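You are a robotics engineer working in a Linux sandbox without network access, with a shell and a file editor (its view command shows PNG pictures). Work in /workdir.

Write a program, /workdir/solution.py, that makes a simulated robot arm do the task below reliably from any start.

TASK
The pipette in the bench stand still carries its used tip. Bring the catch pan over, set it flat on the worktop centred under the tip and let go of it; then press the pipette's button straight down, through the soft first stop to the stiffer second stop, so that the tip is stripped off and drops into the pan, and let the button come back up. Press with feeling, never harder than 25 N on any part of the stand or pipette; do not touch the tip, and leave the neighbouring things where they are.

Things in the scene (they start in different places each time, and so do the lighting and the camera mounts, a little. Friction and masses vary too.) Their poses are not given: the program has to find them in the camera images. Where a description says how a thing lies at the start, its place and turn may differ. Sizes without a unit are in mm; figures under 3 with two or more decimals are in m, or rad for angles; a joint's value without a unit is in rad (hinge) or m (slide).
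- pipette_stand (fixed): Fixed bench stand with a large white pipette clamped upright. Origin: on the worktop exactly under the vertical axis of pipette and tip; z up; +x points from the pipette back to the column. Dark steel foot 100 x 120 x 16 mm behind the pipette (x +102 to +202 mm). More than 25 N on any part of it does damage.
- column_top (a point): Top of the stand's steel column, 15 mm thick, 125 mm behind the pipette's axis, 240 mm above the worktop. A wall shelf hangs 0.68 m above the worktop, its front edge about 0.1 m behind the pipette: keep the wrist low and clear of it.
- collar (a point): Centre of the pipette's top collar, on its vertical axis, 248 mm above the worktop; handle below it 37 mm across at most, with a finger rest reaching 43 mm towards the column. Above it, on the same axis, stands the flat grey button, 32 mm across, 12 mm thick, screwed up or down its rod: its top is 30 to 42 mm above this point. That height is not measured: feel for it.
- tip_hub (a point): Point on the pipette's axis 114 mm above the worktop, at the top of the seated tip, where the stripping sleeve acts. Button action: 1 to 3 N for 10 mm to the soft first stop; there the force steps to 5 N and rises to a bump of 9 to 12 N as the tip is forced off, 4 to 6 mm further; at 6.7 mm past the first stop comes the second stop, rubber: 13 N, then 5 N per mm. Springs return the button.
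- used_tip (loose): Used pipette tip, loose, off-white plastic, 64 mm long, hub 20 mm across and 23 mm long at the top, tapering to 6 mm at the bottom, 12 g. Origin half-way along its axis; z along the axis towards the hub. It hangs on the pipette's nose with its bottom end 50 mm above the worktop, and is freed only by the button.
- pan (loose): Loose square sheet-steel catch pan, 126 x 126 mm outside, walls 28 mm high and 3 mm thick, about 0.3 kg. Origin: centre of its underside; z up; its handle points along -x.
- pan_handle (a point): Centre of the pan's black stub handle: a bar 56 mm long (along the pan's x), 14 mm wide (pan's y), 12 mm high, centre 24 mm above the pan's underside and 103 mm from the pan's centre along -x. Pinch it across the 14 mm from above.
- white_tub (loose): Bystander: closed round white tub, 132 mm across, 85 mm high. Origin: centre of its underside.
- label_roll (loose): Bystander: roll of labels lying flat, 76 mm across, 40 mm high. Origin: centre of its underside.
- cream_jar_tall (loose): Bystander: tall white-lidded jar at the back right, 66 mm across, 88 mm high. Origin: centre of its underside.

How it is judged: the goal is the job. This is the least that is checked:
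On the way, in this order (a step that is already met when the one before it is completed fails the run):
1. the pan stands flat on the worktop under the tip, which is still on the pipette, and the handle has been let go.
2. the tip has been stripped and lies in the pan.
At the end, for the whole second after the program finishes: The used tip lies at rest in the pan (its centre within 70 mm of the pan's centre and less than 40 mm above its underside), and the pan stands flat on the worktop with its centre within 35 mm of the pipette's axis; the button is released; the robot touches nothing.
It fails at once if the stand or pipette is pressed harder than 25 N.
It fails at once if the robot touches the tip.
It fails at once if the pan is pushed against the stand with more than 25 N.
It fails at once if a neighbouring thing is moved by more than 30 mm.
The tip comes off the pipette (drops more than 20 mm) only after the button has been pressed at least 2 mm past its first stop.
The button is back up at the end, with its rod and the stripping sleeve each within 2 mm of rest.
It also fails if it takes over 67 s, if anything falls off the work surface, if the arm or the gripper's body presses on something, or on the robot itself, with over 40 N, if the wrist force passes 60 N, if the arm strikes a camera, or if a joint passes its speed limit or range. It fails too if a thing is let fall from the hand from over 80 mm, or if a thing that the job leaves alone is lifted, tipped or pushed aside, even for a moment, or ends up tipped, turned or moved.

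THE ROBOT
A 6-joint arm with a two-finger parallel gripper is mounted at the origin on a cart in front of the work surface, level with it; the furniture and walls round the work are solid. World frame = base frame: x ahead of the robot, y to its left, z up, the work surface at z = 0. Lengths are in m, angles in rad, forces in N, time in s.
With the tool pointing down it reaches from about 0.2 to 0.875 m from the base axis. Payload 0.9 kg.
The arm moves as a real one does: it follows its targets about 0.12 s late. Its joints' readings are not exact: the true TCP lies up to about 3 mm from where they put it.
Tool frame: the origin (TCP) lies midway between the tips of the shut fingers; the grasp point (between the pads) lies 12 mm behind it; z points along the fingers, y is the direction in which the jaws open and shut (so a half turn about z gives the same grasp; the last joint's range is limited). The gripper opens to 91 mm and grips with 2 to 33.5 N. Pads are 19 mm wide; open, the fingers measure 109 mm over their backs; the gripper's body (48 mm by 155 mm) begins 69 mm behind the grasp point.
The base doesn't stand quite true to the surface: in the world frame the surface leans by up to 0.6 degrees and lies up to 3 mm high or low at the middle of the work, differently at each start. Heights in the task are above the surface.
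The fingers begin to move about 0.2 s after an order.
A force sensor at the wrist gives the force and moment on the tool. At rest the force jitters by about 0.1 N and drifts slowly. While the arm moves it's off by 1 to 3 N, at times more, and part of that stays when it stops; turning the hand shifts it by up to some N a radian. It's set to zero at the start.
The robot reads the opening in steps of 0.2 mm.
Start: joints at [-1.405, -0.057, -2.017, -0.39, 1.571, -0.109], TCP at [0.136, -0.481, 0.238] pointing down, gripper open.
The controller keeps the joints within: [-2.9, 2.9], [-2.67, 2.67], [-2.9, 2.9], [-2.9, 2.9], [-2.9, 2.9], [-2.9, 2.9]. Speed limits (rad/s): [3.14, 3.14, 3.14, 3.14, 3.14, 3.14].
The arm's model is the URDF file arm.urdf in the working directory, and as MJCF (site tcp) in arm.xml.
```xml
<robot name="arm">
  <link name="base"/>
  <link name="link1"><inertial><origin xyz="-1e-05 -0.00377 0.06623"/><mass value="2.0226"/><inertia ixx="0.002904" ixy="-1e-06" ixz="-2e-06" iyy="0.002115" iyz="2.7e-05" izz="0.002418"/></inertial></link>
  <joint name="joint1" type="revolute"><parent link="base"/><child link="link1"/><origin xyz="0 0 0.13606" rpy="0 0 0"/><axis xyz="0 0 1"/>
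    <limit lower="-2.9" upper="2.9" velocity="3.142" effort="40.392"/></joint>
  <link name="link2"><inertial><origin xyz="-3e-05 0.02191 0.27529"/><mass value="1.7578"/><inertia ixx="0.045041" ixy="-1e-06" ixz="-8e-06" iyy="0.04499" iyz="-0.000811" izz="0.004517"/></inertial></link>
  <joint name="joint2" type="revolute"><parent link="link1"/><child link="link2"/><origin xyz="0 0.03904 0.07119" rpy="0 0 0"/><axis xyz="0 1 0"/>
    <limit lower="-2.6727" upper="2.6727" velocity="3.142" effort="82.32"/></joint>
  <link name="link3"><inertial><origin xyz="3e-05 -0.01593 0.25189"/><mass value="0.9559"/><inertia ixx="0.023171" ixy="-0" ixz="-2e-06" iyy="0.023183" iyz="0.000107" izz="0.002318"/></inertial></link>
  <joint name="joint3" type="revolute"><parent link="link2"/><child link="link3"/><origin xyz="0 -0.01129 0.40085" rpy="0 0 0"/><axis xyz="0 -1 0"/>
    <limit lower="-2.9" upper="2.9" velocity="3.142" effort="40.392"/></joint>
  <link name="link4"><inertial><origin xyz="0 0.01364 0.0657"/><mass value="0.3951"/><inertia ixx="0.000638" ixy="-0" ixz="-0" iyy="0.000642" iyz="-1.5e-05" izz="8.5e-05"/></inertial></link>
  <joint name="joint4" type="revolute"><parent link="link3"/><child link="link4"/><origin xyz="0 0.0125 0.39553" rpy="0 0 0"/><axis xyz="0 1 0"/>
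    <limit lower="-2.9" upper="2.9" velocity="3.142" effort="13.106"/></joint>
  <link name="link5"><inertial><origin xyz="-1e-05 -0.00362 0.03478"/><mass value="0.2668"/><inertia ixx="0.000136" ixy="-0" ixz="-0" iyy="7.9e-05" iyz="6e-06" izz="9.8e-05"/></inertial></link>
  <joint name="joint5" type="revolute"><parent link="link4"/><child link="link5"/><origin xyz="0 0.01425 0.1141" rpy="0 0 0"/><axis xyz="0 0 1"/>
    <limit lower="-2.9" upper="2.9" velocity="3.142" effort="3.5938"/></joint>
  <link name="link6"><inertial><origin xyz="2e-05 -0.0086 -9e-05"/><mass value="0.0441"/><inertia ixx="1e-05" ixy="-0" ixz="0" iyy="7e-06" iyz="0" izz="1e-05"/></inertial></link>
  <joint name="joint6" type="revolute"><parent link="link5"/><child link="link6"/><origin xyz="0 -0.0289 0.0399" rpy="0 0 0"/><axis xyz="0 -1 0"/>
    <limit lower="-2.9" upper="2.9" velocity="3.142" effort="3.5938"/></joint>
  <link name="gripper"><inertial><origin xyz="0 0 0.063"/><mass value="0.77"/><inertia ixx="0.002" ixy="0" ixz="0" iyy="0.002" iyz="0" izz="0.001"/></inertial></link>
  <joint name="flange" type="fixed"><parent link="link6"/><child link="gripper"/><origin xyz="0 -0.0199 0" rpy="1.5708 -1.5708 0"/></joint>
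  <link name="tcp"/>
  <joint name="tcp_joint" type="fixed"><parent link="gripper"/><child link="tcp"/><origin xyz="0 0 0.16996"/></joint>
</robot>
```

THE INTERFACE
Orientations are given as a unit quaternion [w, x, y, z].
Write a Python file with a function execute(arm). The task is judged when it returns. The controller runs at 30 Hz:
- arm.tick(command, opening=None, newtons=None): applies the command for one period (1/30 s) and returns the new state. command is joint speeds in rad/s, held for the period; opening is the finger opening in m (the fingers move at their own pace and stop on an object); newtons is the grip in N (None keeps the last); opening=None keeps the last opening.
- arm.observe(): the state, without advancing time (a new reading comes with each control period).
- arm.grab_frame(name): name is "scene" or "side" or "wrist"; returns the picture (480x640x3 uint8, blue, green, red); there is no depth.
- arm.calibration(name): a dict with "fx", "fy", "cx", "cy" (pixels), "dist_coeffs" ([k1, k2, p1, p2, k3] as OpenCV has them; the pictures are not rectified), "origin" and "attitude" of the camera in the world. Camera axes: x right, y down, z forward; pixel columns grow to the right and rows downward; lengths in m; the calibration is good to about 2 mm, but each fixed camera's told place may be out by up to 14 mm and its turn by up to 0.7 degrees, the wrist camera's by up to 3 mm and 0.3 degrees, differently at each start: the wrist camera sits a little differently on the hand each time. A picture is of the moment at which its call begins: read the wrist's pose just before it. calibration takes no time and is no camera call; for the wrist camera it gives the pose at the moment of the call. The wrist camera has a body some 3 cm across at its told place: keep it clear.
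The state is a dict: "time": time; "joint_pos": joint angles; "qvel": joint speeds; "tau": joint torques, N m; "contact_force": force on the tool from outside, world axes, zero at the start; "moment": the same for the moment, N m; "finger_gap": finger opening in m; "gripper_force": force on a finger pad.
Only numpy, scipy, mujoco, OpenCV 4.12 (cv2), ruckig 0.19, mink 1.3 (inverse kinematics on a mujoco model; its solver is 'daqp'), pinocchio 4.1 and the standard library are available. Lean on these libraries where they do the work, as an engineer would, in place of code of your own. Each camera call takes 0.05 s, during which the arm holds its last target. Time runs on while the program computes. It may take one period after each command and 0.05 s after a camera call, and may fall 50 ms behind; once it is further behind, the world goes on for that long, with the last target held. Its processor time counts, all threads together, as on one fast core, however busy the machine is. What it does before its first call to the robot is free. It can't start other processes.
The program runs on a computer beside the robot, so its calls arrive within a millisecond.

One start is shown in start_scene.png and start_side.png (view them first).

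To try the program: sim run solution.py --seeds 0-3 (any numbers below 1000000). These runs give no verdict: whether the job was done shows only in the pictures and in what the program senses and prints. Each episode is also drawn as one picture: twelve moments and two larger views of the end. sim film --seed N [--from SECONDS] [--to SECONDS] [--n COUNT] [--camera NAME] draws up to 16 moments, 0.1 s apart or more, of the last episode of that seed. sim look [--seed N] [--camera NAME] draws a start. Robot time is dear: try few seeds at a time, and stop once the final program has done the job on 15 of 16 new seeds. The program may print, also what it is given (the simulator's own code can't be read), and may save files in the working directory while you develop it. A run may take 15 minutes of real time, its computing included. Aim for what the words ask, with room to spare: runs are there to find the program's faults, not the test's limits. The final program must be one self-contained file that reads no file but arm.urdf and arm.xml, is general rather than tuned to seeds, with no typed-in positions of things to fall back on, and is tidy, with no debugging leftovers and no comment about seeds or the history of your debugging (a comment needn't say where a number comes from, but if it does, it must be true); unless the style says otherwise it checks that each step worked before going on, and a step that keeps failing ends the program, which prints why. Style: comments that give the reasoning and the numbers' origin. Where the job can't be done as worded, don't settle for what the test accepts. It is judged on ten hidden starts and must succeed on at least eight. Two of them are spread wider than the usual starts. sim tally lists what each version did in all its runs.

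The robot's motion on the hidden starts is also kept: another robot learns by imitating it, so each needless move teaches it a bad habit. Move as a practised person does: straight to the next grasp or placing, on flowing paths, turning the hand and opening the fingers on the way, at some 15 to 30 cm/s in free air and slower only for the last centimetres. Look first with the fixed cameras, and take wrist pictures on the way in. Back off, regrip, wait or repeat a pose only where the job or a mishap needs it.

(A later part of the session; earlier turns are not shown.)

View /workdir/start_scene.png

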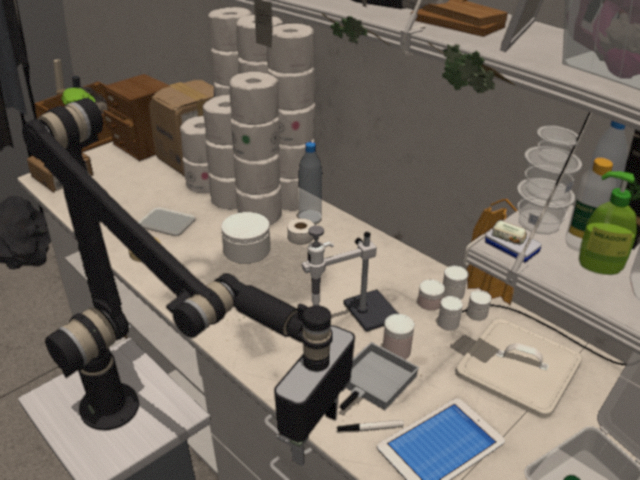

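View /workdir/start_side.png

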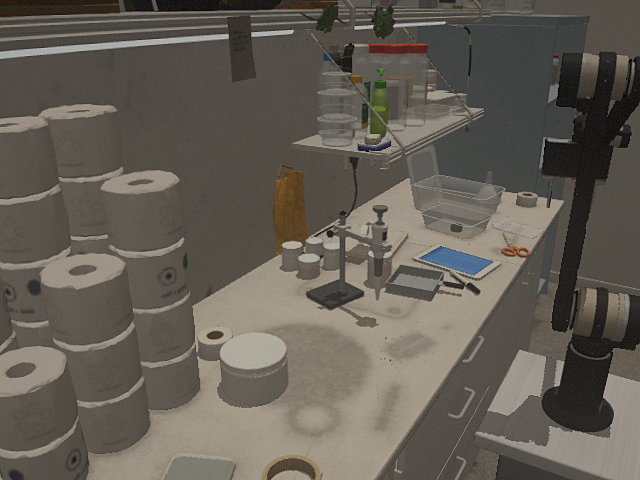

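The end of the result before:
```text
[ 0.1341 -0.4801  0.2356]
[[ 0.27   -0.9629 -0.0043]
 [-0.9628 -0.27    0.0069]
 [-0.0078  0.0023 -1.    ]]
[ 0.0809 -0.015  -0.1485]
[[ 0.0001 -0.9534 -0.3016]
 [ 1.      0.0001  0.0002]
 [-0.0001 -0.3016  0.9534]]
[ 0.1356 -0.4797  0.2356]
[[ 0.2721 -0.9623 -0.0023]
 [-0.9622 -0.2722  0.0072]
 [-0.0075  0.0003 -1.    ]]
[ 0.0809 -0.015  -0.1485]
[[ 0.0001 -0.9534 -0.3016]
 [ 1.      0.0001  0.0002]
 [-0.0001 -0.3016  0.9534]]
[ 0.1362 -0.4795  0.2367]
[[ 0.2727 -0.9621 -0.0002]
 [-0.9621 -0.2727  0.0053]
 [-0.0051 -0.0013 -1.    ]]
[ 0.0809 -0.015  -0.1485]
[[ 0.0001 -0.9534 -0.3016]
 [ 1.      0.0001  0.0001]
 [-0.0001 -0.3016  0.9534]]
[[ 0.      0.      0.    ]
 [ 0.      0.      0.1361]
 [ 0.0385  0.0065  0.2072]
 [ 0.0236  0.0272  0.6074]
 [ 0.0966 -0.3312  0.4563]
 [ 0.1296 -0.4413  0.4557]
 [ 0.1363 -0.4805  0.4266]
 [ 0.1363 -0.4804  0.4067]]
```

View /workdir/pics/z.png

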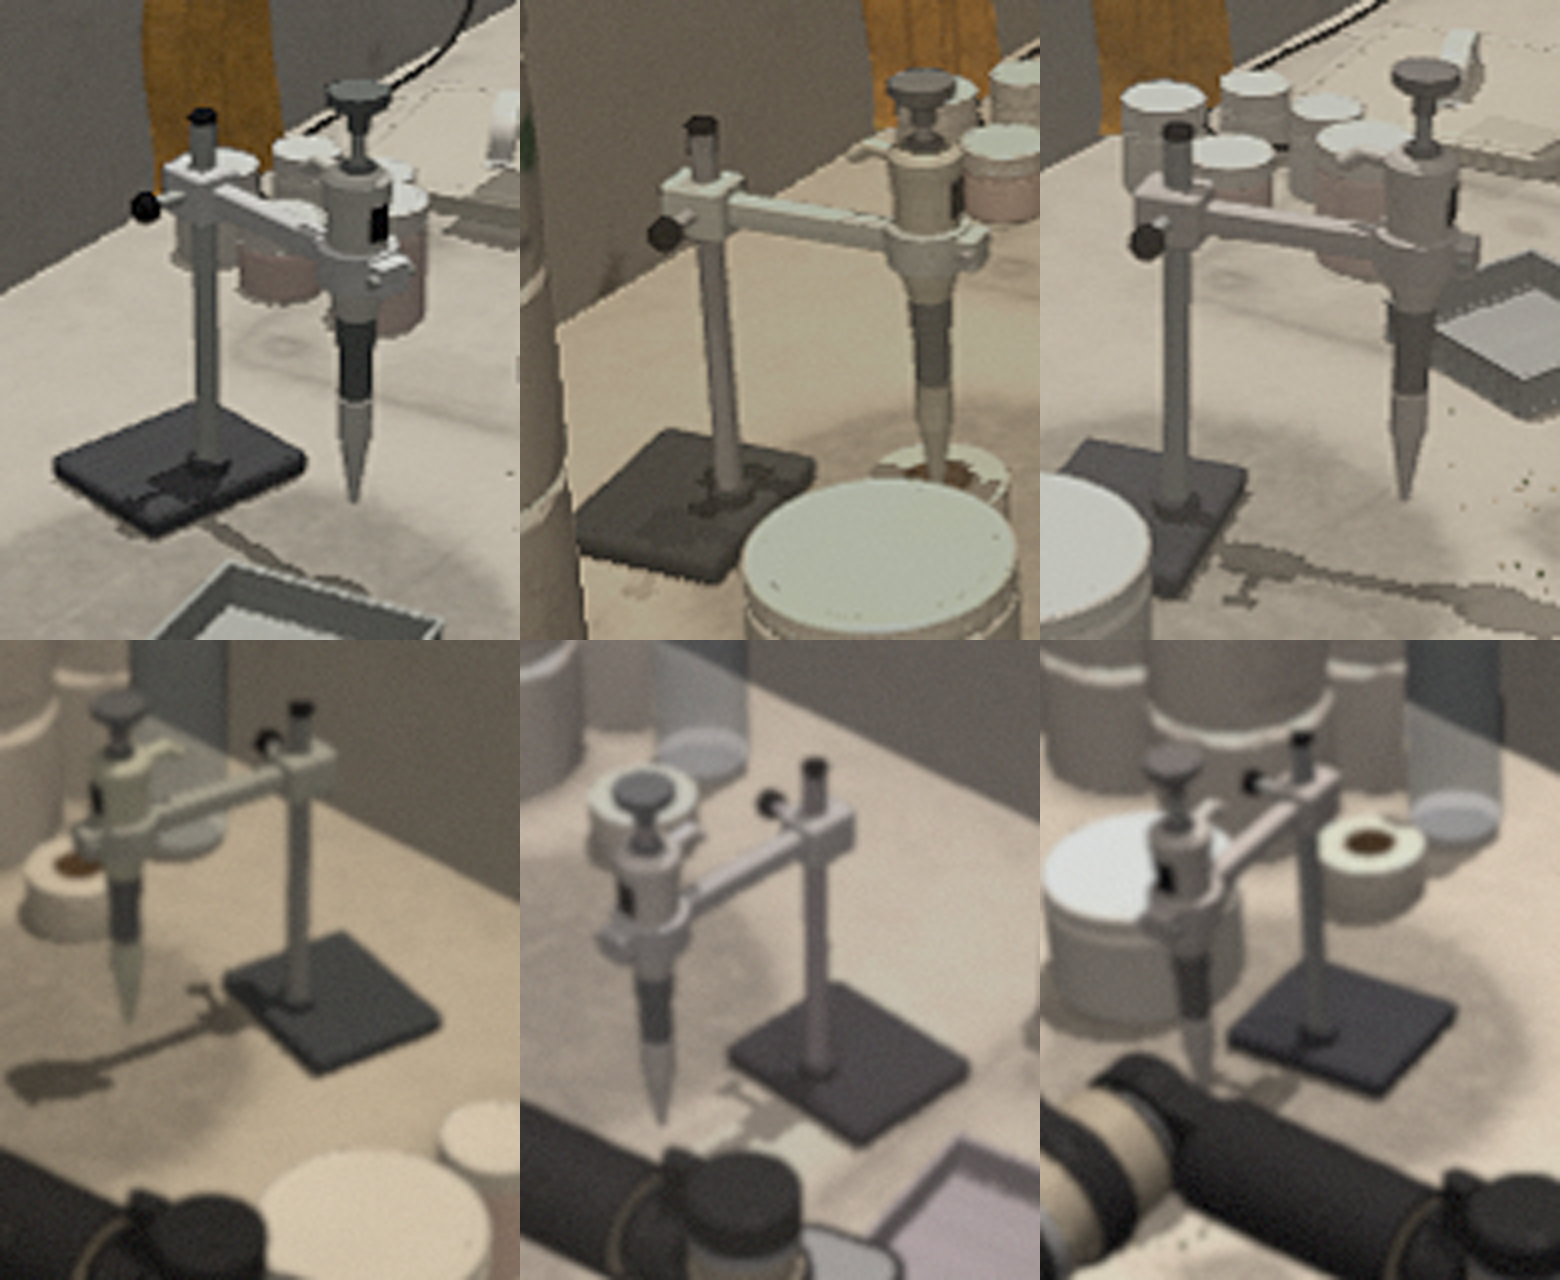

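```bash
cd /workdir; cat > dev/vis.py <<'E'
import cv2, numpy as np
from numpy.lib.stride_tricks import sliding_window_view
from scipy.spatial.transform import Rotation
cv2.setNumThreads(1)
UP=np.array([0,0,1.])
def rot_z(a):
    c,s=np.cos(a),np.sin(a); return np.array([[c,-s,0],[s,c,0],[0,0,1.]])
class View:
    def __init__(self,name,cal,image):
        self.name,self.cal,self.image=name,cal,image
        self.origin=np.asarray(cal["origin"],float)
        self.axes=Rotation.from_quat(cal["attitude"],scalar_first=True).as_matrix()
        self.shade=np.log(cv2.cvtColor(image,cv2.COLOR_BGR2GRAY).astype(np.float32)+12)
    def project(self,p,error=None):
        c=(p-self.origin.astype(p.dtype))@self.axes.astype(p.dtype)
        if error is not None: c=c+error[:3]+np.cross(error[3:],c)
        z=np.maximum(c[...,2],1e-3)
        x,y=c[...,0]/z,c[...,1]/z
        k=self.cal
        g=1+float(k["dist_coeffs"][0])*np.minimum(x*x+y*y,1.)
        return np.stack([k["fx"]*x*g+k["cx"],k["fy"]*y*g+k["cy"]],-1)
# edges: rows of x y z, tangent, outward direction, polarity
def line(a,b,out,pol,n):
    a,b=np.array(a,float),np.array(b,float)
    s=(np.arange(n)[:,None]+.5)/n
    return np.c_[a+s*(b-a),np.tile(np.r_[(b-a)/np.linalg.norm(b-a),out,pol],(n,1))]
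def rect(cx,hx,hy,z,pol,n,eye=None,side=1):
    rows=[]
    for ox,oy in ((1,0),(-1,0),(0,1),(0,-1)):
        mid=np.array([cx+ox*hx,oy*hy,z]); out=np.array([ox,oy,0.]); half=np.array([-oy*hx,ox*hy,0])
        if eye is None or side*(eye-mid)@out>0: rows.append(line(mid-half,mid+half,out,pol,n))
    return np.vstack(rows) if rows else np.zeros((0,10))
def box(cx,hx,hy,z0,z1,eye,n):
    return np.vstack([rect(cx,hx,hy,z0,1,n,eye,1),rect(cx,hx,hy,z1,1,n,eye,-1)])
def rod(x,y,z0,r0,z1,r1,eye,pol,n):
    a=np.cross(UP,eye-[x,y,0]); a/=np.linalg.norm(a)
    return np.vstack([line([x,y,z0]+s*r0*a,[x,y,z1]+s*r1*a,s*a,pol,n) for s in (1,-1)])
def ring(x,y,z,r,pol,n,eye=None,side=1):
    t=np.arange(n)*2*np.pi/n
    out=np.c_[np.cos(t),np.sin(t),0*t]; p=[x,y,z]+r*out
    rows=np.c_[p,np.cross(UP,out),out,np.full(n,pol)]
    return rows if eye is None else rows[side*((eye-p)*out).sum(1)>0]
def pan_edges(eye,k=1):
    return np.vstack([rect(0,.0615,.0615,.028,0,6*k),rect(0,.063,.063,0,0,5*k,eye,1),rect(0,.06,.06,.003,0,4*k,eye,-1),
        box(-.103,.028,.007,.018,.030,eye,6*k)])
def stand_edges(eye,k=1):
    return np.vstack([box(.152,.05,.06,0,.016,eye,6*k),rod(.125,0,.05,.0075,.17,.0075,eye,0,4*k),
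      rod(0,0,.114,.009,.160,.010,eye,1,4*k),rod(0,0,.05,.003,.091,.010,eye,0,2*k),
      rod(.125,0,.22,.0075,.24,.0075,eye,1,k),ring(0,0,.280,.016,0,8*k)])
def drum(r,h):
    return lambda eye,k=1:np.vstack([ring(0,0,h,r,0,24*k),ring(0,0,0,r,0,20*k,eye),rod(0,0,0,r,h,r,eye,0,2*k)])
def roll_edges(eye,k=1):
    return np.vstack([drum(.038,.04)(eye,k),ring(0,0,.04,.019,1,16*k)])
tub_edges=drum(.066,.085); jar_edges=drum(.033,.088)

def sweep(view,model,lo,hi,yaws,cell,stride=2):
    lo,hi=np.asarray(lo),np.asarray(hi)
    centre=np.r_[(lo+hi)/2,0]
    temps=[]
    for yaw in yaws:
        R=rot_z(yaw); e=model(R.T@(view.origin-centre))
        temps.append((e[:,:3]@R.T,e[:,3:6]@R.T,e[:,6:9]@R.T,e[:,9]))
    allp=np.vstack([t[0] for t in temps])
    a=np.floor(allp[:,:2].min(0)/cell).astype(int)-1; b=np.ceil(allp[:,:2].max(0)/cell).astype(int)+1
    size=np.round((hi-lo)/cell).astype(int)+1
    xs,ys=[lo[i]+cell*np.arange(a[i],size[i]+b[i]) for i in (0,1)]
    grid=np.zeros((len(xs),len(ys),3),np.float32); grid[...,0]=xs[:,None]; grid[...,1]=ys
    levels=np.unique(allp[:,2].round(4))
    px=cell*view.cal["fx"]/np.linalg.norm(view.origin-centre)
    shade=cv2.GaussianBlur(view.shade,(0,0),max(.5,.4*px))
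    F=[]
    for z in levels:
        grid[...,2]=z
        top=cv2.remap(shade,view.project(grid),None,cv2.INTER_LINEAR,borderValue=np.nan)
        gx,gy=[cv2.patchNaNs(cv2.Sobel(top,-1,i,1-i,scale=1/8),0) for i in (0,1)]
        w=1/np.sqrt(gx*gx+gy*gy+.03**2); gx*=w; gy*=w
        F+=[cv2.blur(f,(3,3)) for f in (gx,gy,gx*gx-gy*gy,2*gx*gy)]
    W=sliding_window_view(np.array(F),size,(1,2))[...,::stride,::stride]
    out=[]
    for p,t,o,pol in temps:
        ray=centre+p-view.origin
        flat=t-ray*(t[:,2]/ray[:,2])[:,None]
        n=np.cross(flat,UP); n/=np.linalg.norm(n,axis=1)[:,None]
        n*=np.sign((n*o).sum(1))[:,None]
        ang=np.arctan2(n[:,1],n[:,0])*np.where(pol,1,2)
        f=4*np.searchsorted(levels,p[:,2].round(4))+np.where(pol,0,2)
        i,j=(np.round(p[:,:2]/cell).astype(int)-a).T
        out.append((np.tensordot(np.cos(ang).astype(np.float32),W[f,i,j],1)+np.tensordot(np.sin(ang).astype(np.float32),W[f+1,i,j],1))/len(p))
    return np.array(out)
def draw(view,im,model,pose,col,s=1):
    R=rot_z(pose[2]);t=np.r_[pose[:2],0]
    e=model(R.T@(view.origin-t),3)
    for u in view.project(e[:,:3]@R.T+t): cv2.circle(im,tuple(np.round((u+.5)*s-.5).astype(int)),0 if s<2 else 1,col,-1)
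E
cat > dev/t1.py <<'E'
import sys;sys.path.insert(0,'dev')
from vis import *
import pickle,glob,time
np.set_printoptions(precision=3,suppress=True)
D=[pickle.load(open(f,'rb')) for f in sorted(glob.glob('data/p0_*'))]
lo,hi=np.array([.28,-.48]),np.array([.76,.48]);yaws=np.arange(-1.4,1.41,.1)
res=[]
for i,d in enumerate(D):
  r={}
  for nm,model,ys in (('pan',pan_edges,yaws),('stand',stand_edges,yaws),('tub',tub_edges,[0]),('roll',roll_edges,[0]),('jar',jar_edges,[0])):
    s=f'{i:2d} {nm:5s}'
    for n in('side','scene'):
        v=View(n,*d[n]);t=time.process_time()
        S=sweep(v,model,lo,hi,ys,.003)
        k,a,b=np.unravel_index(S.argmax(),S.shape);pose=np.r_[lo+.006*np.array([a,b]),ys[k]]
        M=S.max(0);best=M.max();M[max(0,a-7):a+8,max(0,b-7):b+8]=0
        s+=f' | {pose} {best:.2f} {M.max():.2f} t{time.process_time()-t:.2f}';r[nm,n]=pose
    print(s)
  res.append(r)
pickle.dump(res,open('data/coarse.pkl','wb'))
E
OPENBLAS_NUM_THREADS=1 python dev/t1.py | sort -s -k2,2
```

```text
 0 jar   | [ 0.61 -0.21  0.  ] 0.56 0.41 t0.01 | [ 0.46 -0.15  0.  ] 0.59 0.52 t0.01
 1 jar   | [ 0.682 -0.138  0.   ] 0.36 0.33 t0.01 | [ 0.628 -0.354  0.   ] 0.61 0.57 t0.01
 2 jar   | [ 0.646 -0.15   0.   ] 0.30 0.29 t0.01 | [ 0.43  -0.156  0.   ] 0.59 0.57 t0.01
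 3 jar   | [0.652 0.276 0.   ] 0.40 0.37 t0.01 | [ 0.478 -0.138  0.   ] 0.62 0.62 t0.01
 4 jar   | [ 0.646 -0.198  0.   ] 0.74 0.40 t0.01 | [ 0.478 -0.144  0.   ] 0.68 0.57 t0.01
 5 jar   | [ 0.652 -0.198  0.   ] 0.47 0.33 t0.01 | [ 0.436 -0.162  0.   ] 0.54 0.51 t0.01
 6 jar   | [0.328 0.48  0.   ] 0.38 0.33 t0.01 | [ 0.454 -0.15   0.   ] 0.55 0.50 t0.01
 7 jar   | [ 0.628 -0.306  0.   ] 0.51 0.41 t0.01 | [ 0.64  -0.282  0.   ] 0.62 0.55 t0.01
 8 jar   | [ 0.664 -0.234  0.   ] 0.55 0.44 t0.01 | [ 0.442 -0.174  0.   ] 0.56 0.48 t0.01
 9 jar   | [0.724 0.222 0.   ] 0.37 0.33 t0.01 | [ 0.652 -0.234  0.   ] 0.60 0.59 t0.01
10 jar   | [0.664 0.276 0.   ] 0.37 0.34 t0.01 | [ 0.448 -0.174  0.   ] 0.52 0.49 t0.01
11 jar   | [0.652 0.276 0.   ] 0.34 0.31 t0.01 | [ 0.466 -0.168  0.   ] 0.54 0.53 t0.01
12 jar   | [0.616 0.15  0.   ] 0.35 0.33 t0.01 | [ 0.46  -0.162  0.   ] 0.59 0.55 t0.01
13 jar   | [ 0.664 -0.228  0.   ] 0.50 0.37 t0.01 | [ 0.466 -0.144  0.   ] 0.60 0.55 t0.01
14 jar   | [ 0.664 -0.228  0.   ] 0.38 0.35 t0.01 | [ 0.652 -0.21   0.   ] 0.63 0.56 t0.01
15 jar   | [ 0.694 -0.156  0.   ] 0.31 0.31 t0.01 | [ 0.508 -0.132  0.   ] 0.60 0.57 t0.01
16 jar   | [0.322 0.468 0.   ] 0.42 0.37 t0.01 | [ 0.436 -0.162  0.   ] 0.54 0.48 t0.01
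17 jar   | [ 0.676 -0.276  0.   ] 0.51 0.42 t0.01 | [ 0.664 -0.24   0.   ] 0.60 0.54 t0.01
18 jar   | [ 0.652 -0.204  0.   ] 0.47 0.39 t0.01 | [ 0.484 -0.156  0.   ] 0.57 0.56 t0.01
19 jar   | [ 0.664 -0.186  0.   ] 0.62 0.42 t0.01 | [ 0.406 -0.174  0.   ] 0.58 0.53 t0.01
20 jar   | [ 0.67 -0.27  0.  ] 0.38 0.35 t0.01 | [ 0.454 -0.198  0.   ] 0.53 0.53 t0.01
21 jar   | [ 0.568 -0.18   0.   ] 0.60 0.33 t0.01 | [ 0.46  -0.156  0.   ] 0.57 0.55 t0.01
22 jar   | [ 0.694 -0.156  0.   ] 0.45 0.34 t0.01 | [ 0.46  -0.162  0.   ] 0.51 0.50 t0.01
23 jar   | [ 0.658 -0.078  0.   ] 0.39 0.33 t0.01 | [ 0.478 -0.132  0.   ] 0.61 0.59 t0.01
 0 pan   | [0.454 0.276 0.   ] 0.50 0.35 t0.06 | [ 0.466  0.276 -0.1  ] 0.51 0.38 t0.04
 1 pan   | [ 0.508 -0.282 -0.5  ] 0.51 0.31 t0.05 | [ 0.532 -0.324 -0.5  ] 0.55 0.35 t0.04
 2 pan   | [ 0.634 -0.162 -0.2  ] 0.33 0.32 t0.04 | [ 0.628 -0.192  0.   ] 0.39 0.35 t0.04
 3 pan   | [ 0.484 -0.222 -0.1  ] 0.68 0.33 t0.04 | [ 0.568 -0.18  -0.8  ] 0.39 0.35 t0.04
 4 pan   | [ 0.526 -0.27  -0.4  ] 0.65 0.36 t0.04 | [ 0.526 -0.294 -0.4  ] 0.53 0.36 t0.04
 5 pan   | [0.502 0.348 0.2  ] 0.61 0.29 t0.04 | [0.496 0.348 0.1  ] 0.55 0.37 t0.04
 6 pan   | [ 0.556 -0.264  0.2  ] 0.63 0.32 t0.04 | [ 0.562 -0.24   0.2  ] 0.54 0.35 t0.04
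 7 pan   | [ 0.466 -0.39  -0.5  ] 0.62 0.32 t0.05 | [ 0.484 -0.36  -0.5  ] 0.53 0.42 t0.04
 8 pan   | [ 0.562  0.162 -0.6  ] 0.65 0.30 t0.04 | [ 0.55   0.156 -0.6  ] 0.57 0.37 t0.04
 9 pan   | [ 0.484 -0.138 -0.3  ] 0.47 0.34 t0.04 | [ 0.502 -0.18  -0.4  ] 0.42 0.35 t0.04
10 pan   | [ 0.568  0.216 -0.4  ] 0.50 0.34 t0.04 | [ 0.592  0.216 -0.5  ] 0.61 0.33 t0.04
11 pan   | [ 0.496  0.228 -0.1  ] 0.47 0.33 t0.04 | [ 0.442  0.204 -0.1  ] 0.38 0.33 t0.04
12 pan   | [0.502 0.174 0.1  ] 0.66 0.33 t0.05 | [0.502 0.156 0.2  ] 0.40 0.37 t0.04
13 pan   | [0.574 0.156 0.3  ] 0.57 0.32 t0.04 | [0.58 0.15 0.2 ] 0.45 0.37 t0.04
14 pan   | [ 0.616  0.162 -0.3  ] 0.60 0.31 t0.05 | [ 0.616  0.186 -0.3  ] 0.59 0.34 t0.05
15 pan   | [0.478 0.312 0.2  ] 0.65 0.36 t0.05 | [0.49 0.3  0.  ] 0.46 0.37 t0.04
16 pan   | [0.52  0.318 0.4  ] 0.58 0.30 t0.05 | [0.526 0.348 0.3  ] 0.66 0.35 t0.04
17 pan   | [0.508 0.192 0.2  ] 0.63 0.30 t0.05 | [0.502 0.216 0.3  ] 0.52 0.38 t0.04
18 pan   | [0.556 0.204 0.4  ] 0.63 0.34 t0.04 | [0.574 0.186 0.4  ] 0.55 0.38 t0.04
19 pan   | [ 0.562  0.156 -0.4  ] 0.52 0.32 t0.05 | [ 0.526  0.15  -0.4  ] 0.56 0.41 t0.04
20 pan   | [ 0.472 -0.318 -0.5  ] 0.54 0.35 t0.04 | [ 0.286 -0.414 -1.2  ] 0.36 0.33 t0.04
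21 pan   | [ 0.478 -0.168  0.1  ] 0.62 0.31 t0.05 | [0.748 0.114 1.   ] 0.42 0.34 t0.04
22 pan   | [ 0.538  0.258 -0.4  ] 0.58 0.31 t0.05 | [ 0.526  0.246 -0.4  ] 0.64 0.42 t0.04
23 pan   | [0.472 0.24  0.1  ] 0.59 0.31 t0.05 | [0.484 0.246 0.   ] 0.37 0.35 t0.04
 0 roll  | [0.682 0.216 0.   ] 0.66 0.30 t0.01 | [0.7   0.222 0.   ] 0.49 0.36 t0.01
 1 roll  | [0.64  0.264 0.   ] 0.55 0.31 t0.01 | [0.676 0.258 0.   ] 0.75 0.35 t0.01
 2 roll  | [0.688 0.222 0.   ] 0.44 0.28 t0.01 | [ 0.526 -0.048  0.   ] 0.32 0.32 t0.01
 3 roll  | [0.712 0.216 0.   ] 0.67 0.35 t0.01 | [0.688 0.222 0.   ] 0.54 0.36 t0.01
 4 roll  | [0.682 0.216 0.   ] 0.52 0.40 t0.01 | [0.67 0.21 0.  ] 0.73 0.42 t0.01
 5 roll  | [0.712 0.234 0.   ] 0.48 0.27 t0.01 | [0.712 0.228 0.   ] 0.42 0.34 t0.01
 6 roll  | [0.724 0.192 0.   ] 0.61 0.36 t0.01 | [0.724 0.222 0.   ] 0.46 0.37 t0.01
 7 roll  | [0.352 0.42  0.   ] 0.33 0.26 t0.01 | [0.574 0.126 0.   ] 0.65 0.33 t0.01
 8 roll  | [0.724 0.234 0.   ] 0.60 0.31 t0.01 | [0.718 0.228 0.   ] 0.50 0.38 t0.01
 9 roll  | [0.688 0.264 0.   ] 0.55 0.25 t0.01 | [0.718 0.24  0.   ] 0.73 0.35 t0.01
10 roll  | [0.718 0.216 0.   ] 0.59 0.29 t0.01 | [0.754 0.21  0.   ] 0.46 0.36 t0.01
11 roll  | [0.706 0.222 0.   ] 0.57 0.26 t0.01 | [0.652 0.198 0.   ] 0.60 0.34 t0.01
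12 roll  | [0.718 0.21  0.   ] 0.66 0.38 t0.01 | [0.712 0.186 0.   ] 0.54 0.37 t0.01
13 roll  | [0.682 0.126 0.   ] 0.61 0.26 t0.01 | [ 0.52 -0.09  0.  ] 0.39 0.38 t0.01
14 roll  | [0.76  0.126 0.   ] 0.62 0.30 t0.01 | [ 0.442 -0.162  0.   ] 0.42 0.42 t0.01
15 roll  | [0.7  0.21 0.  ] 0.65 0.27 t0.01 | [0.724 0.192 0.   ] 0.65 0.42 t0.01
16 roll  | [0.694 0.174 0.   ] 0.63 0.29 t0.01 | [0.7  0.21 0.  ] 0.55 0.37 t0.01
17 roll  | [0.712 0.174 0.   ] 0.63 0.30 t0.01 | [0.706 0.198 0.   ] 0.53 0.36 t0.01
18 roll  | [0.694 0.228 0.   ] 0.65 0.36 t0.01 | [0.718 0.216 0.   ] 0.51 0.37 t0.01
19 roll  | [0.712 0.234 0.   ] 0.67 0.32 t0.01 | [0.67  0.234 0.   ] 0.47 0.35 t0.01
20 roll  | [ 0.682 -0.114  0.   ] 0.33 0.27 t0.01 | [ 0.544 -0.114  0.   ] 0.33 0.32 t0.01
21 roll  | [ 0.622 -0.282  0.   ] 0.38 0.27 t0.01 | [0.694 0.222 0.   ] 0.69 0.39 t0.01
22 roll  | [0.664 0.21  0.   ] 0.66 0.27 t0.01 | [0.652 0.186 0.   ] 0.70 0.38 t0.01
23 roll  | [0.67  0.204 0.   ] 0.59 0.38 t0.01 | [0.682 0.204 0.   ] 0.67 0.37 t0.01
 0 stand | [ 0.574  0.06  -0.3  ] 0.71 0.40 t0.09 | [ 0.586  0.048 -0.2  ] 0.74 0.38 t0.07
 1 stand | [ 0.514  0.012 -0.1  ] 0.56 0.32 t0.07 | [ 0.544 -0.018 -0.1  ] 0.76 0.40 t0.07
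 2 stand | [ 0.502  0.    -0.1  ] 0.59 0.38 t0.07 | [ 0.49  -0.006 -0.1  ] 0.70 0.41 t0.07
 3 stand | [ 0.556 -0.006  0.1  ] 0.71 0.35 t0.07 | [0.532 0.006 0.1  ] 0.72 0.37 t0.07
 4 stand | [ 0.592  0.024 -0.3  ] 0.71 0.40 t0.07 | [ 0.592  0.012 -0.3  ] 0.79 0.42 t0.07
 5 stand | [ 0.562  0.018 -0.3  ] 0.58 0.37 t0.07 | [ 0.568  0.018 -0.4  ] 0.74 0.43 t0.07
 6 stand | [ 0.484 -0.084  0.   ] 0.70 0.36 t0.08 | [ 0.49  -0.042 -0.1  ] 0.81 0.43 t0.07
 7 stand | [0.55  0.132 0.2  ] 0.68 0.34 t0.08 | [0.562 0.144 0.2  ] 0.73 0.41 t0.06
 8 stand | [ 0.49  -0.042 -0.3  ] 0.69 0.38 t0.07 | [ 0.472 -0.066 -0.2  ] 0.61 0.39 t0.08
 9 stand | [0.418 0.132 0.2  ] 0.51 0.31 t0.08 | [0.442 0.09  0.3  ] 0.68 0.41 t0.07
10 stand | [ 0.442 -0.048 -0.4  ] 0.69 0.34 t0.07 | [ 0.466 -0.066 -0.4  ] 0.53 0.38 t0.07
11 stand | [ 0.61   0.036 -0.2  ] 0.60 0.43 t0.08 | [ 0.556  0.036 -0.3  ] 0.74 0.45 t0.07
12 stand | [ 0.532  0.054 -0.3  ] 0.65 0.39 t0.07 | [ 0.526  0.048 -0.3  ] 0.71 0.42 t0.07
13 stand | [ 0.472 -0.042 -0.2  ] 0.62 0.35 t0.08 | [ 0.484 -0.048 -0.2  ] 0.69 0.38 t0.07
14 stand | [ 0.586 -0.072  0.   ] 0.66 0.35 t0.08 | [ 0.574 -0.048  0.   ] 0.71 0.43 t0.07
15 stand | [ 0.448  0.042 -0.4  ] 0.70 0.35 t0.08 | [ 0.46   0.018 -0.5  ] 0.57 0.44 t0.07
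16 stand | [ 0.46 -0.03  0.  ] 0.66 0.35 t0.08 | [0.466 0.    0.   ] 0.67 0.47 t0.07
17 stand | [ 0.448 -0.09  -0.3  ] 0.81 0.45 t0.08 | [ 0.43 -0.06 -0.3 ] 0.57 0.39 t0.07
18 stand | [ 0.544  0.102 -0.3  ] 0.69 0.35 t0.08 | [ 0.568  0.084 -0.3  ] 0.74 0.36 t0.07
19 stand | [ 0.592  0.066 -0.2  ] 0.73 0.38 t0.08 | [ 0.55  0.06 -0.2 ] 0.78 0.38 t0.07
20 stand | [0.544 0.018 0.2  ] 0.63 0.37 t0.08 | [0.538 0.03  0.1  ] 0.67 0.41 t0.07
21 stand | [ 0.544  0.042 -0.3  ] 0.72 0.37 t0.08 | [ 0.604  0.048 -0.3  ] 0.78 0.40 t0.07
22 stand | [ 0.538 -0.03  -0.1  ] 0.66 0.38 t0.08 | [ 0.526 -0.06   0.   ] 0.72 0.36 t0.07
23 stand | [ 0.502  0.078 -0.3  ] 0.62 0.38 t0.08 | [ 0.508  0.078 -0.3  ] 0.66 0.37 t0.07
 0 tub   | [ 0.508 -0.21   0.   ] 0.57 0.30 t0.01 | [ 0.526 -0.21   0.   ] 0.46 0.37 t0.01
 1 tub   | [0.496 0.324 0.   ] 0.50 0.31 t0.01 | [0.52 0.33 0.  ] 0.70 0.36 t0.01
 2 tub   | [0.544 0.288 0.   ] 0.49 0.32 t0.01 | [0.538 0.294 0.   ] 0.71 0.44 t0.01
 3 tub   | [0.55  0.204 0.   ] 0.73 0.35 t0.01 | [0.532 0.204 0.   ] 0.59 0.41 t0.01
 4 tub   | [0.532 0.258 0.   ] 0.63 0.29 t0.01 | [0.526 0.258 0.   ] 0.56 0.44 t0.01
 5 tub   | [ 0.52 -0.21  0.  ] 0.50 0.33 t0.01 | [ 0.52  -0.228  0.   ] 0.53 0.39 t0.01
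 6 tub   | [0.532 0.234 0.   ] 0.72 0.35 t0.01 | [0.532 0.264 0.   ] 0.56 0.37 t0.01
 7 tub   | [0.508 0.24  0.   ] 0.65 0.32 t0.01 | [0.526 0.252 0.   ] 0.54 0.38 t0.01
 8 tub   | [ 0.532 -0.258  0.   ] 0.47 0.30 t0.01 | [ 0.514 -0.276  0.   ] 0.54 0.40 t0.01
 9 tub   | [0.526 0.3   0.   ] 0.49 0.33 t0.01 | [0.55  0.288 0.   ] 0.43 0.40 t0.01
10 tub   | [ 0.406 -0.222  0.   ] 0.51 0.26 t0.01 | [ 0.31  -0.282  0.   ] 0.35 0.35 t0.01
11 tub   | [ 0.544 -0.288  0.   ] 0.49 0.30 t0.01 | [ 0.496 -0.294  0.   ] 0.44 0.39 t0.01
12 tub   | [ 0.514 -0.258  0.   ] 0.71 0.31 t0.01 | [ 0.502 -0.264  0.   ] 0.43 0.33 t0.01
13 tub   | [ 0.538 -0.24   0.   ] 0.47 0.25 t0.01 | [ 0.55  -0.246  0.   ] 0.71 0.40 t0.01
14 tub   | [ 0.532 -0.192  0.   ] 0.61 0.32 t0.01 | [ 0.298 -0.276  0.   ] 0.35 0.34 t0.01
15 tub   | [ 0.526 -0.186  0.   ] 0.44 0.31 t0.01 | [0.604 0.066 0.   ] 0.38 0.38 t0.01
16 tub   | [ 0.538 -0.246  0.   ] 0.44 0.35 t0.01 | [ 0.538 -0.216  0.   ] 0.47 0.37 t0.01
17 tub   | [ 0.418 -0.21   0.   ] 0.58 0.31 t0.01 | [0.736 0.378 0.   ] 0.39 0.34 t0.01
18 tub   | [ 0.55  -0.174  0.   ] 0.62 0.33 t0.01 | [ 0.568 -0.21   0.   ] 0.58 0.32 t0.01
19 tub   | [ 0.556 -0.198  0.   ] 0.65 0.31 t0.01 | [ 0.52 -0.21  0.  ] 0.46 0.39 t0.01
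20 tub   | [0.58  0.252 0.   ] 0.53 0.33 t0.01 | [0.586 0.246 0.   ] 0.44 0.38 t0.01
21 tub   | [0.532 0.246 0.   ] 0.45 0.29 t0.01 | [0.58  0.258 0.   ] 0.66 0.34 t0.01
22 tub   | [ 0.538 -0.216  0.   ] 0.48 0.31 t0.01 | [ 0.526 -0.24   0.   ] 0.55 0.40 t0.01
23 tub   | [ 0.568 -0.234  0.   ] 0.40 0.33 t0.01 | [ 0.574 -0.24   0.   ] 0.57 0.43 t0.01
```

```bash
cd /workdir; cat > dev/t2.py <<'E'
import sys;sys.path.insert(0,'dev')
from vis import *
import pickle,glob
D=[pickle.load(open(f,'rb')) for f in sorted(glob.glob('data/p0_*'))]
z=lambda i,n,x,y:cv2.resize(D[i][n][1][y:y+170,x:x+170],None,fx=3,fy=3,interpolation=cv2.INTER_CUBIC)
v=View('scene',*D[4]['scene']);u=v.project(D[4]['wrist'][0]['origin'][None])[0];print(u)
cv2.circle(D[4]['scene'][1],tuple(u.astype(int)),2,(0,0,255),-1)
cv2.imwrite('pics/z.png',np.vstack([np.hstack([z(7,'side',200,230),z(7,'scene',180,150),z(4,'scene',240,305)]),np.hstack([z(21,'side',270,200),z(21,'scene',280,230),z(2,'scene',280,200)])]))
E
python dev/t2.py
```

View /workdir/pics/z.png

```text
[379.37832173 390.06826751]
```

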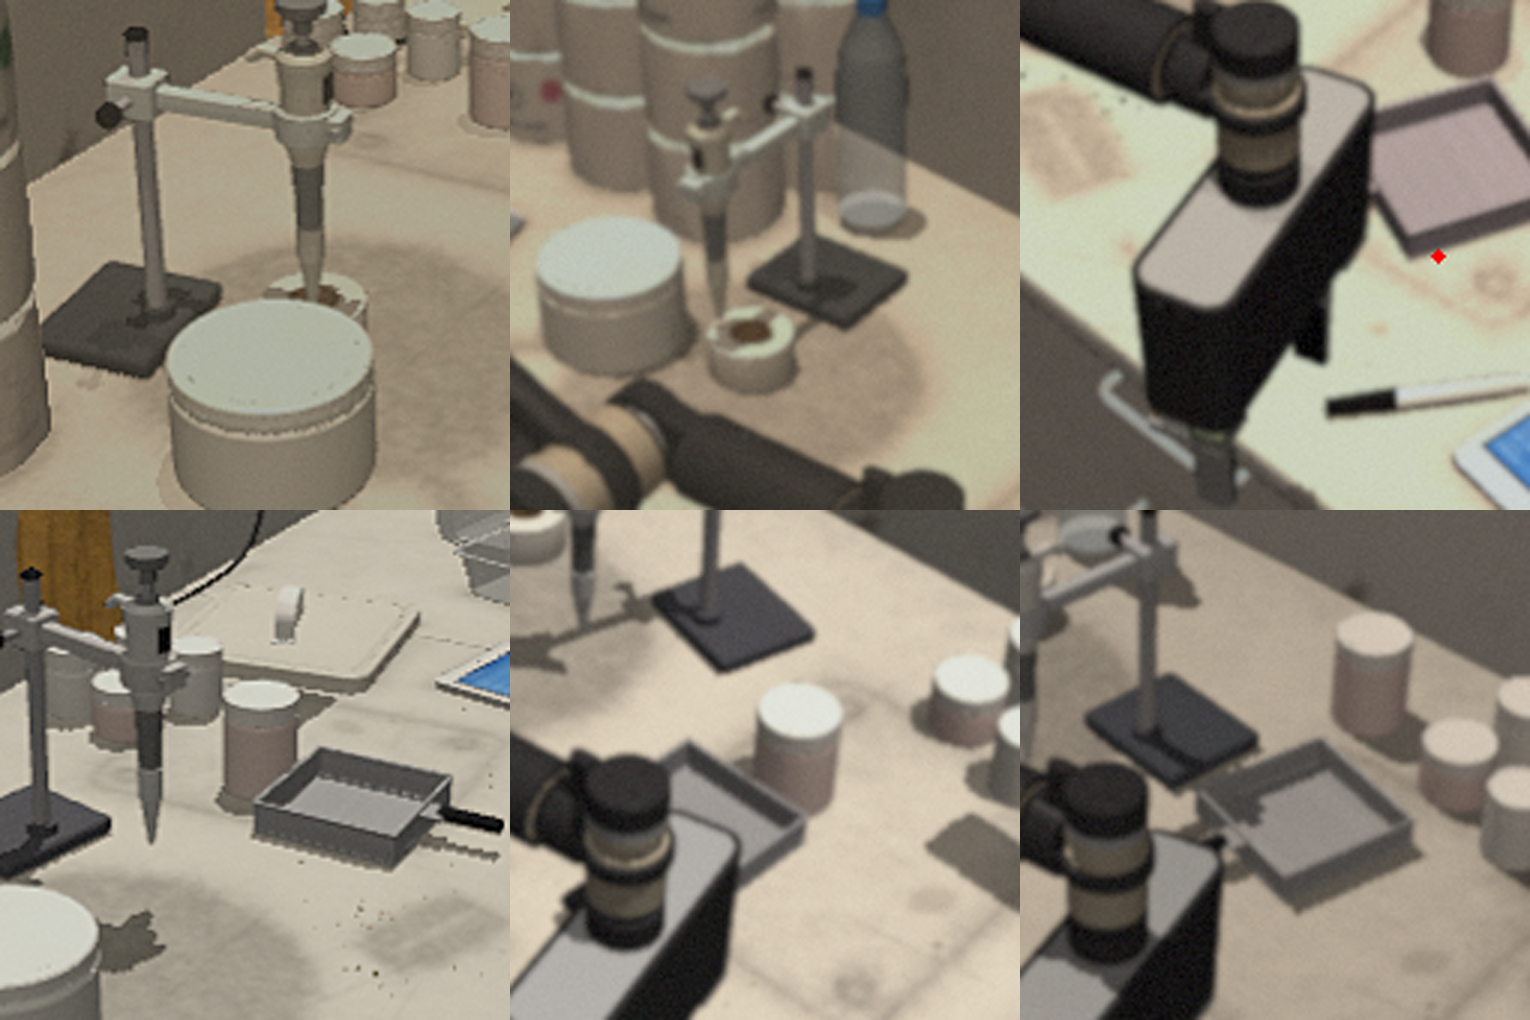

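```bash
cd /workdir; cat > dev/t3.py <<'E'
import sys;sys.path.insert(0,'dev')
from vis import *
import pickle,glob
from scipy.optimize import minimize
from scipy.ndimage import map_coordinates
D=[pickle.load(open(f,'rb')) for f in sorted(glob.glob('data/p0_*'))]
C=pickle.load(open('data/coarse.pkl','rb'))
def refine(v,pose):
    g=cv2.GaussianBlur(v.shade,(0,0),.8)
    R=rot_z(pose[2]);e=stand_edges(R.T@(v.origin-np.r_[pose[:2],0]),3)[:-24]
    def f(x):
        R=rot_z(x[2]*10);t=np.r_[x[:2],0]
        u=v.project(e[:,:3]@R.T+t);tt=v.project((e[:,:3]+.001*e[:,3:6])@R.T+t)-u;n=tt[:,::-1]*[1,-1];n/=np.linalg.norm(n,axis=1)[:,None]
        s=lambda u:map_coordinates(g,u.T[::-1],order=1)
        return -np.abs(np.tanh(3*(s(u+n)-s(u-n)))).mean()
    x0=pose*[1,1,.1]
    return minimize(f,x0,method='Nelder-Mead',options=dict(initial_simplex=x0+np.vstack([np.zeros(3),.004*np.eye(3)]),xatol=1e-4)).x*[1,1,10]
outs=[]
for n in('side','scene'):
  A=[];B=[]
  for d,c in zip(D,C):
    v=View(n,*d[n]);p=refine(v,c['stand',n])
    X,Z=np.meshgrid(np.arange(-.07,.17,.00033333),np.arange(.31,0,-.00033333))
    P=np.stack([X,0*X,Z],-1)@rot_z(p[2]).T+np.r_[p[:2],0]
    A.append(cv2.remap(v.image,v.project(P).astype(np.float32),None,cv2.INTER_CUBIC))
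  im=np.clip(np.mean(A,0)*1.4,0,255).astype(np.uint8)
  for z in range(0,310,20): cv2.line(im,(0,930-3*z),(20,930-3*z),(0,0,255));cv2.putText(im,str(z),(22,934-3*z),0,.45,(0,0,255))
  for x in range(-60,170,20): cv2.line(im,(210+3*x,0),(210+3*x,15),(0,0,255));cv2.putText(im,str(x),(200+3*x,28),0,.45,(0,0,255))
  outs.append(im)
cv2.imwrite('pics/z.png',np.hstack(outs))
E
python dev/t3.py
```

View /workdir/pics/z.png

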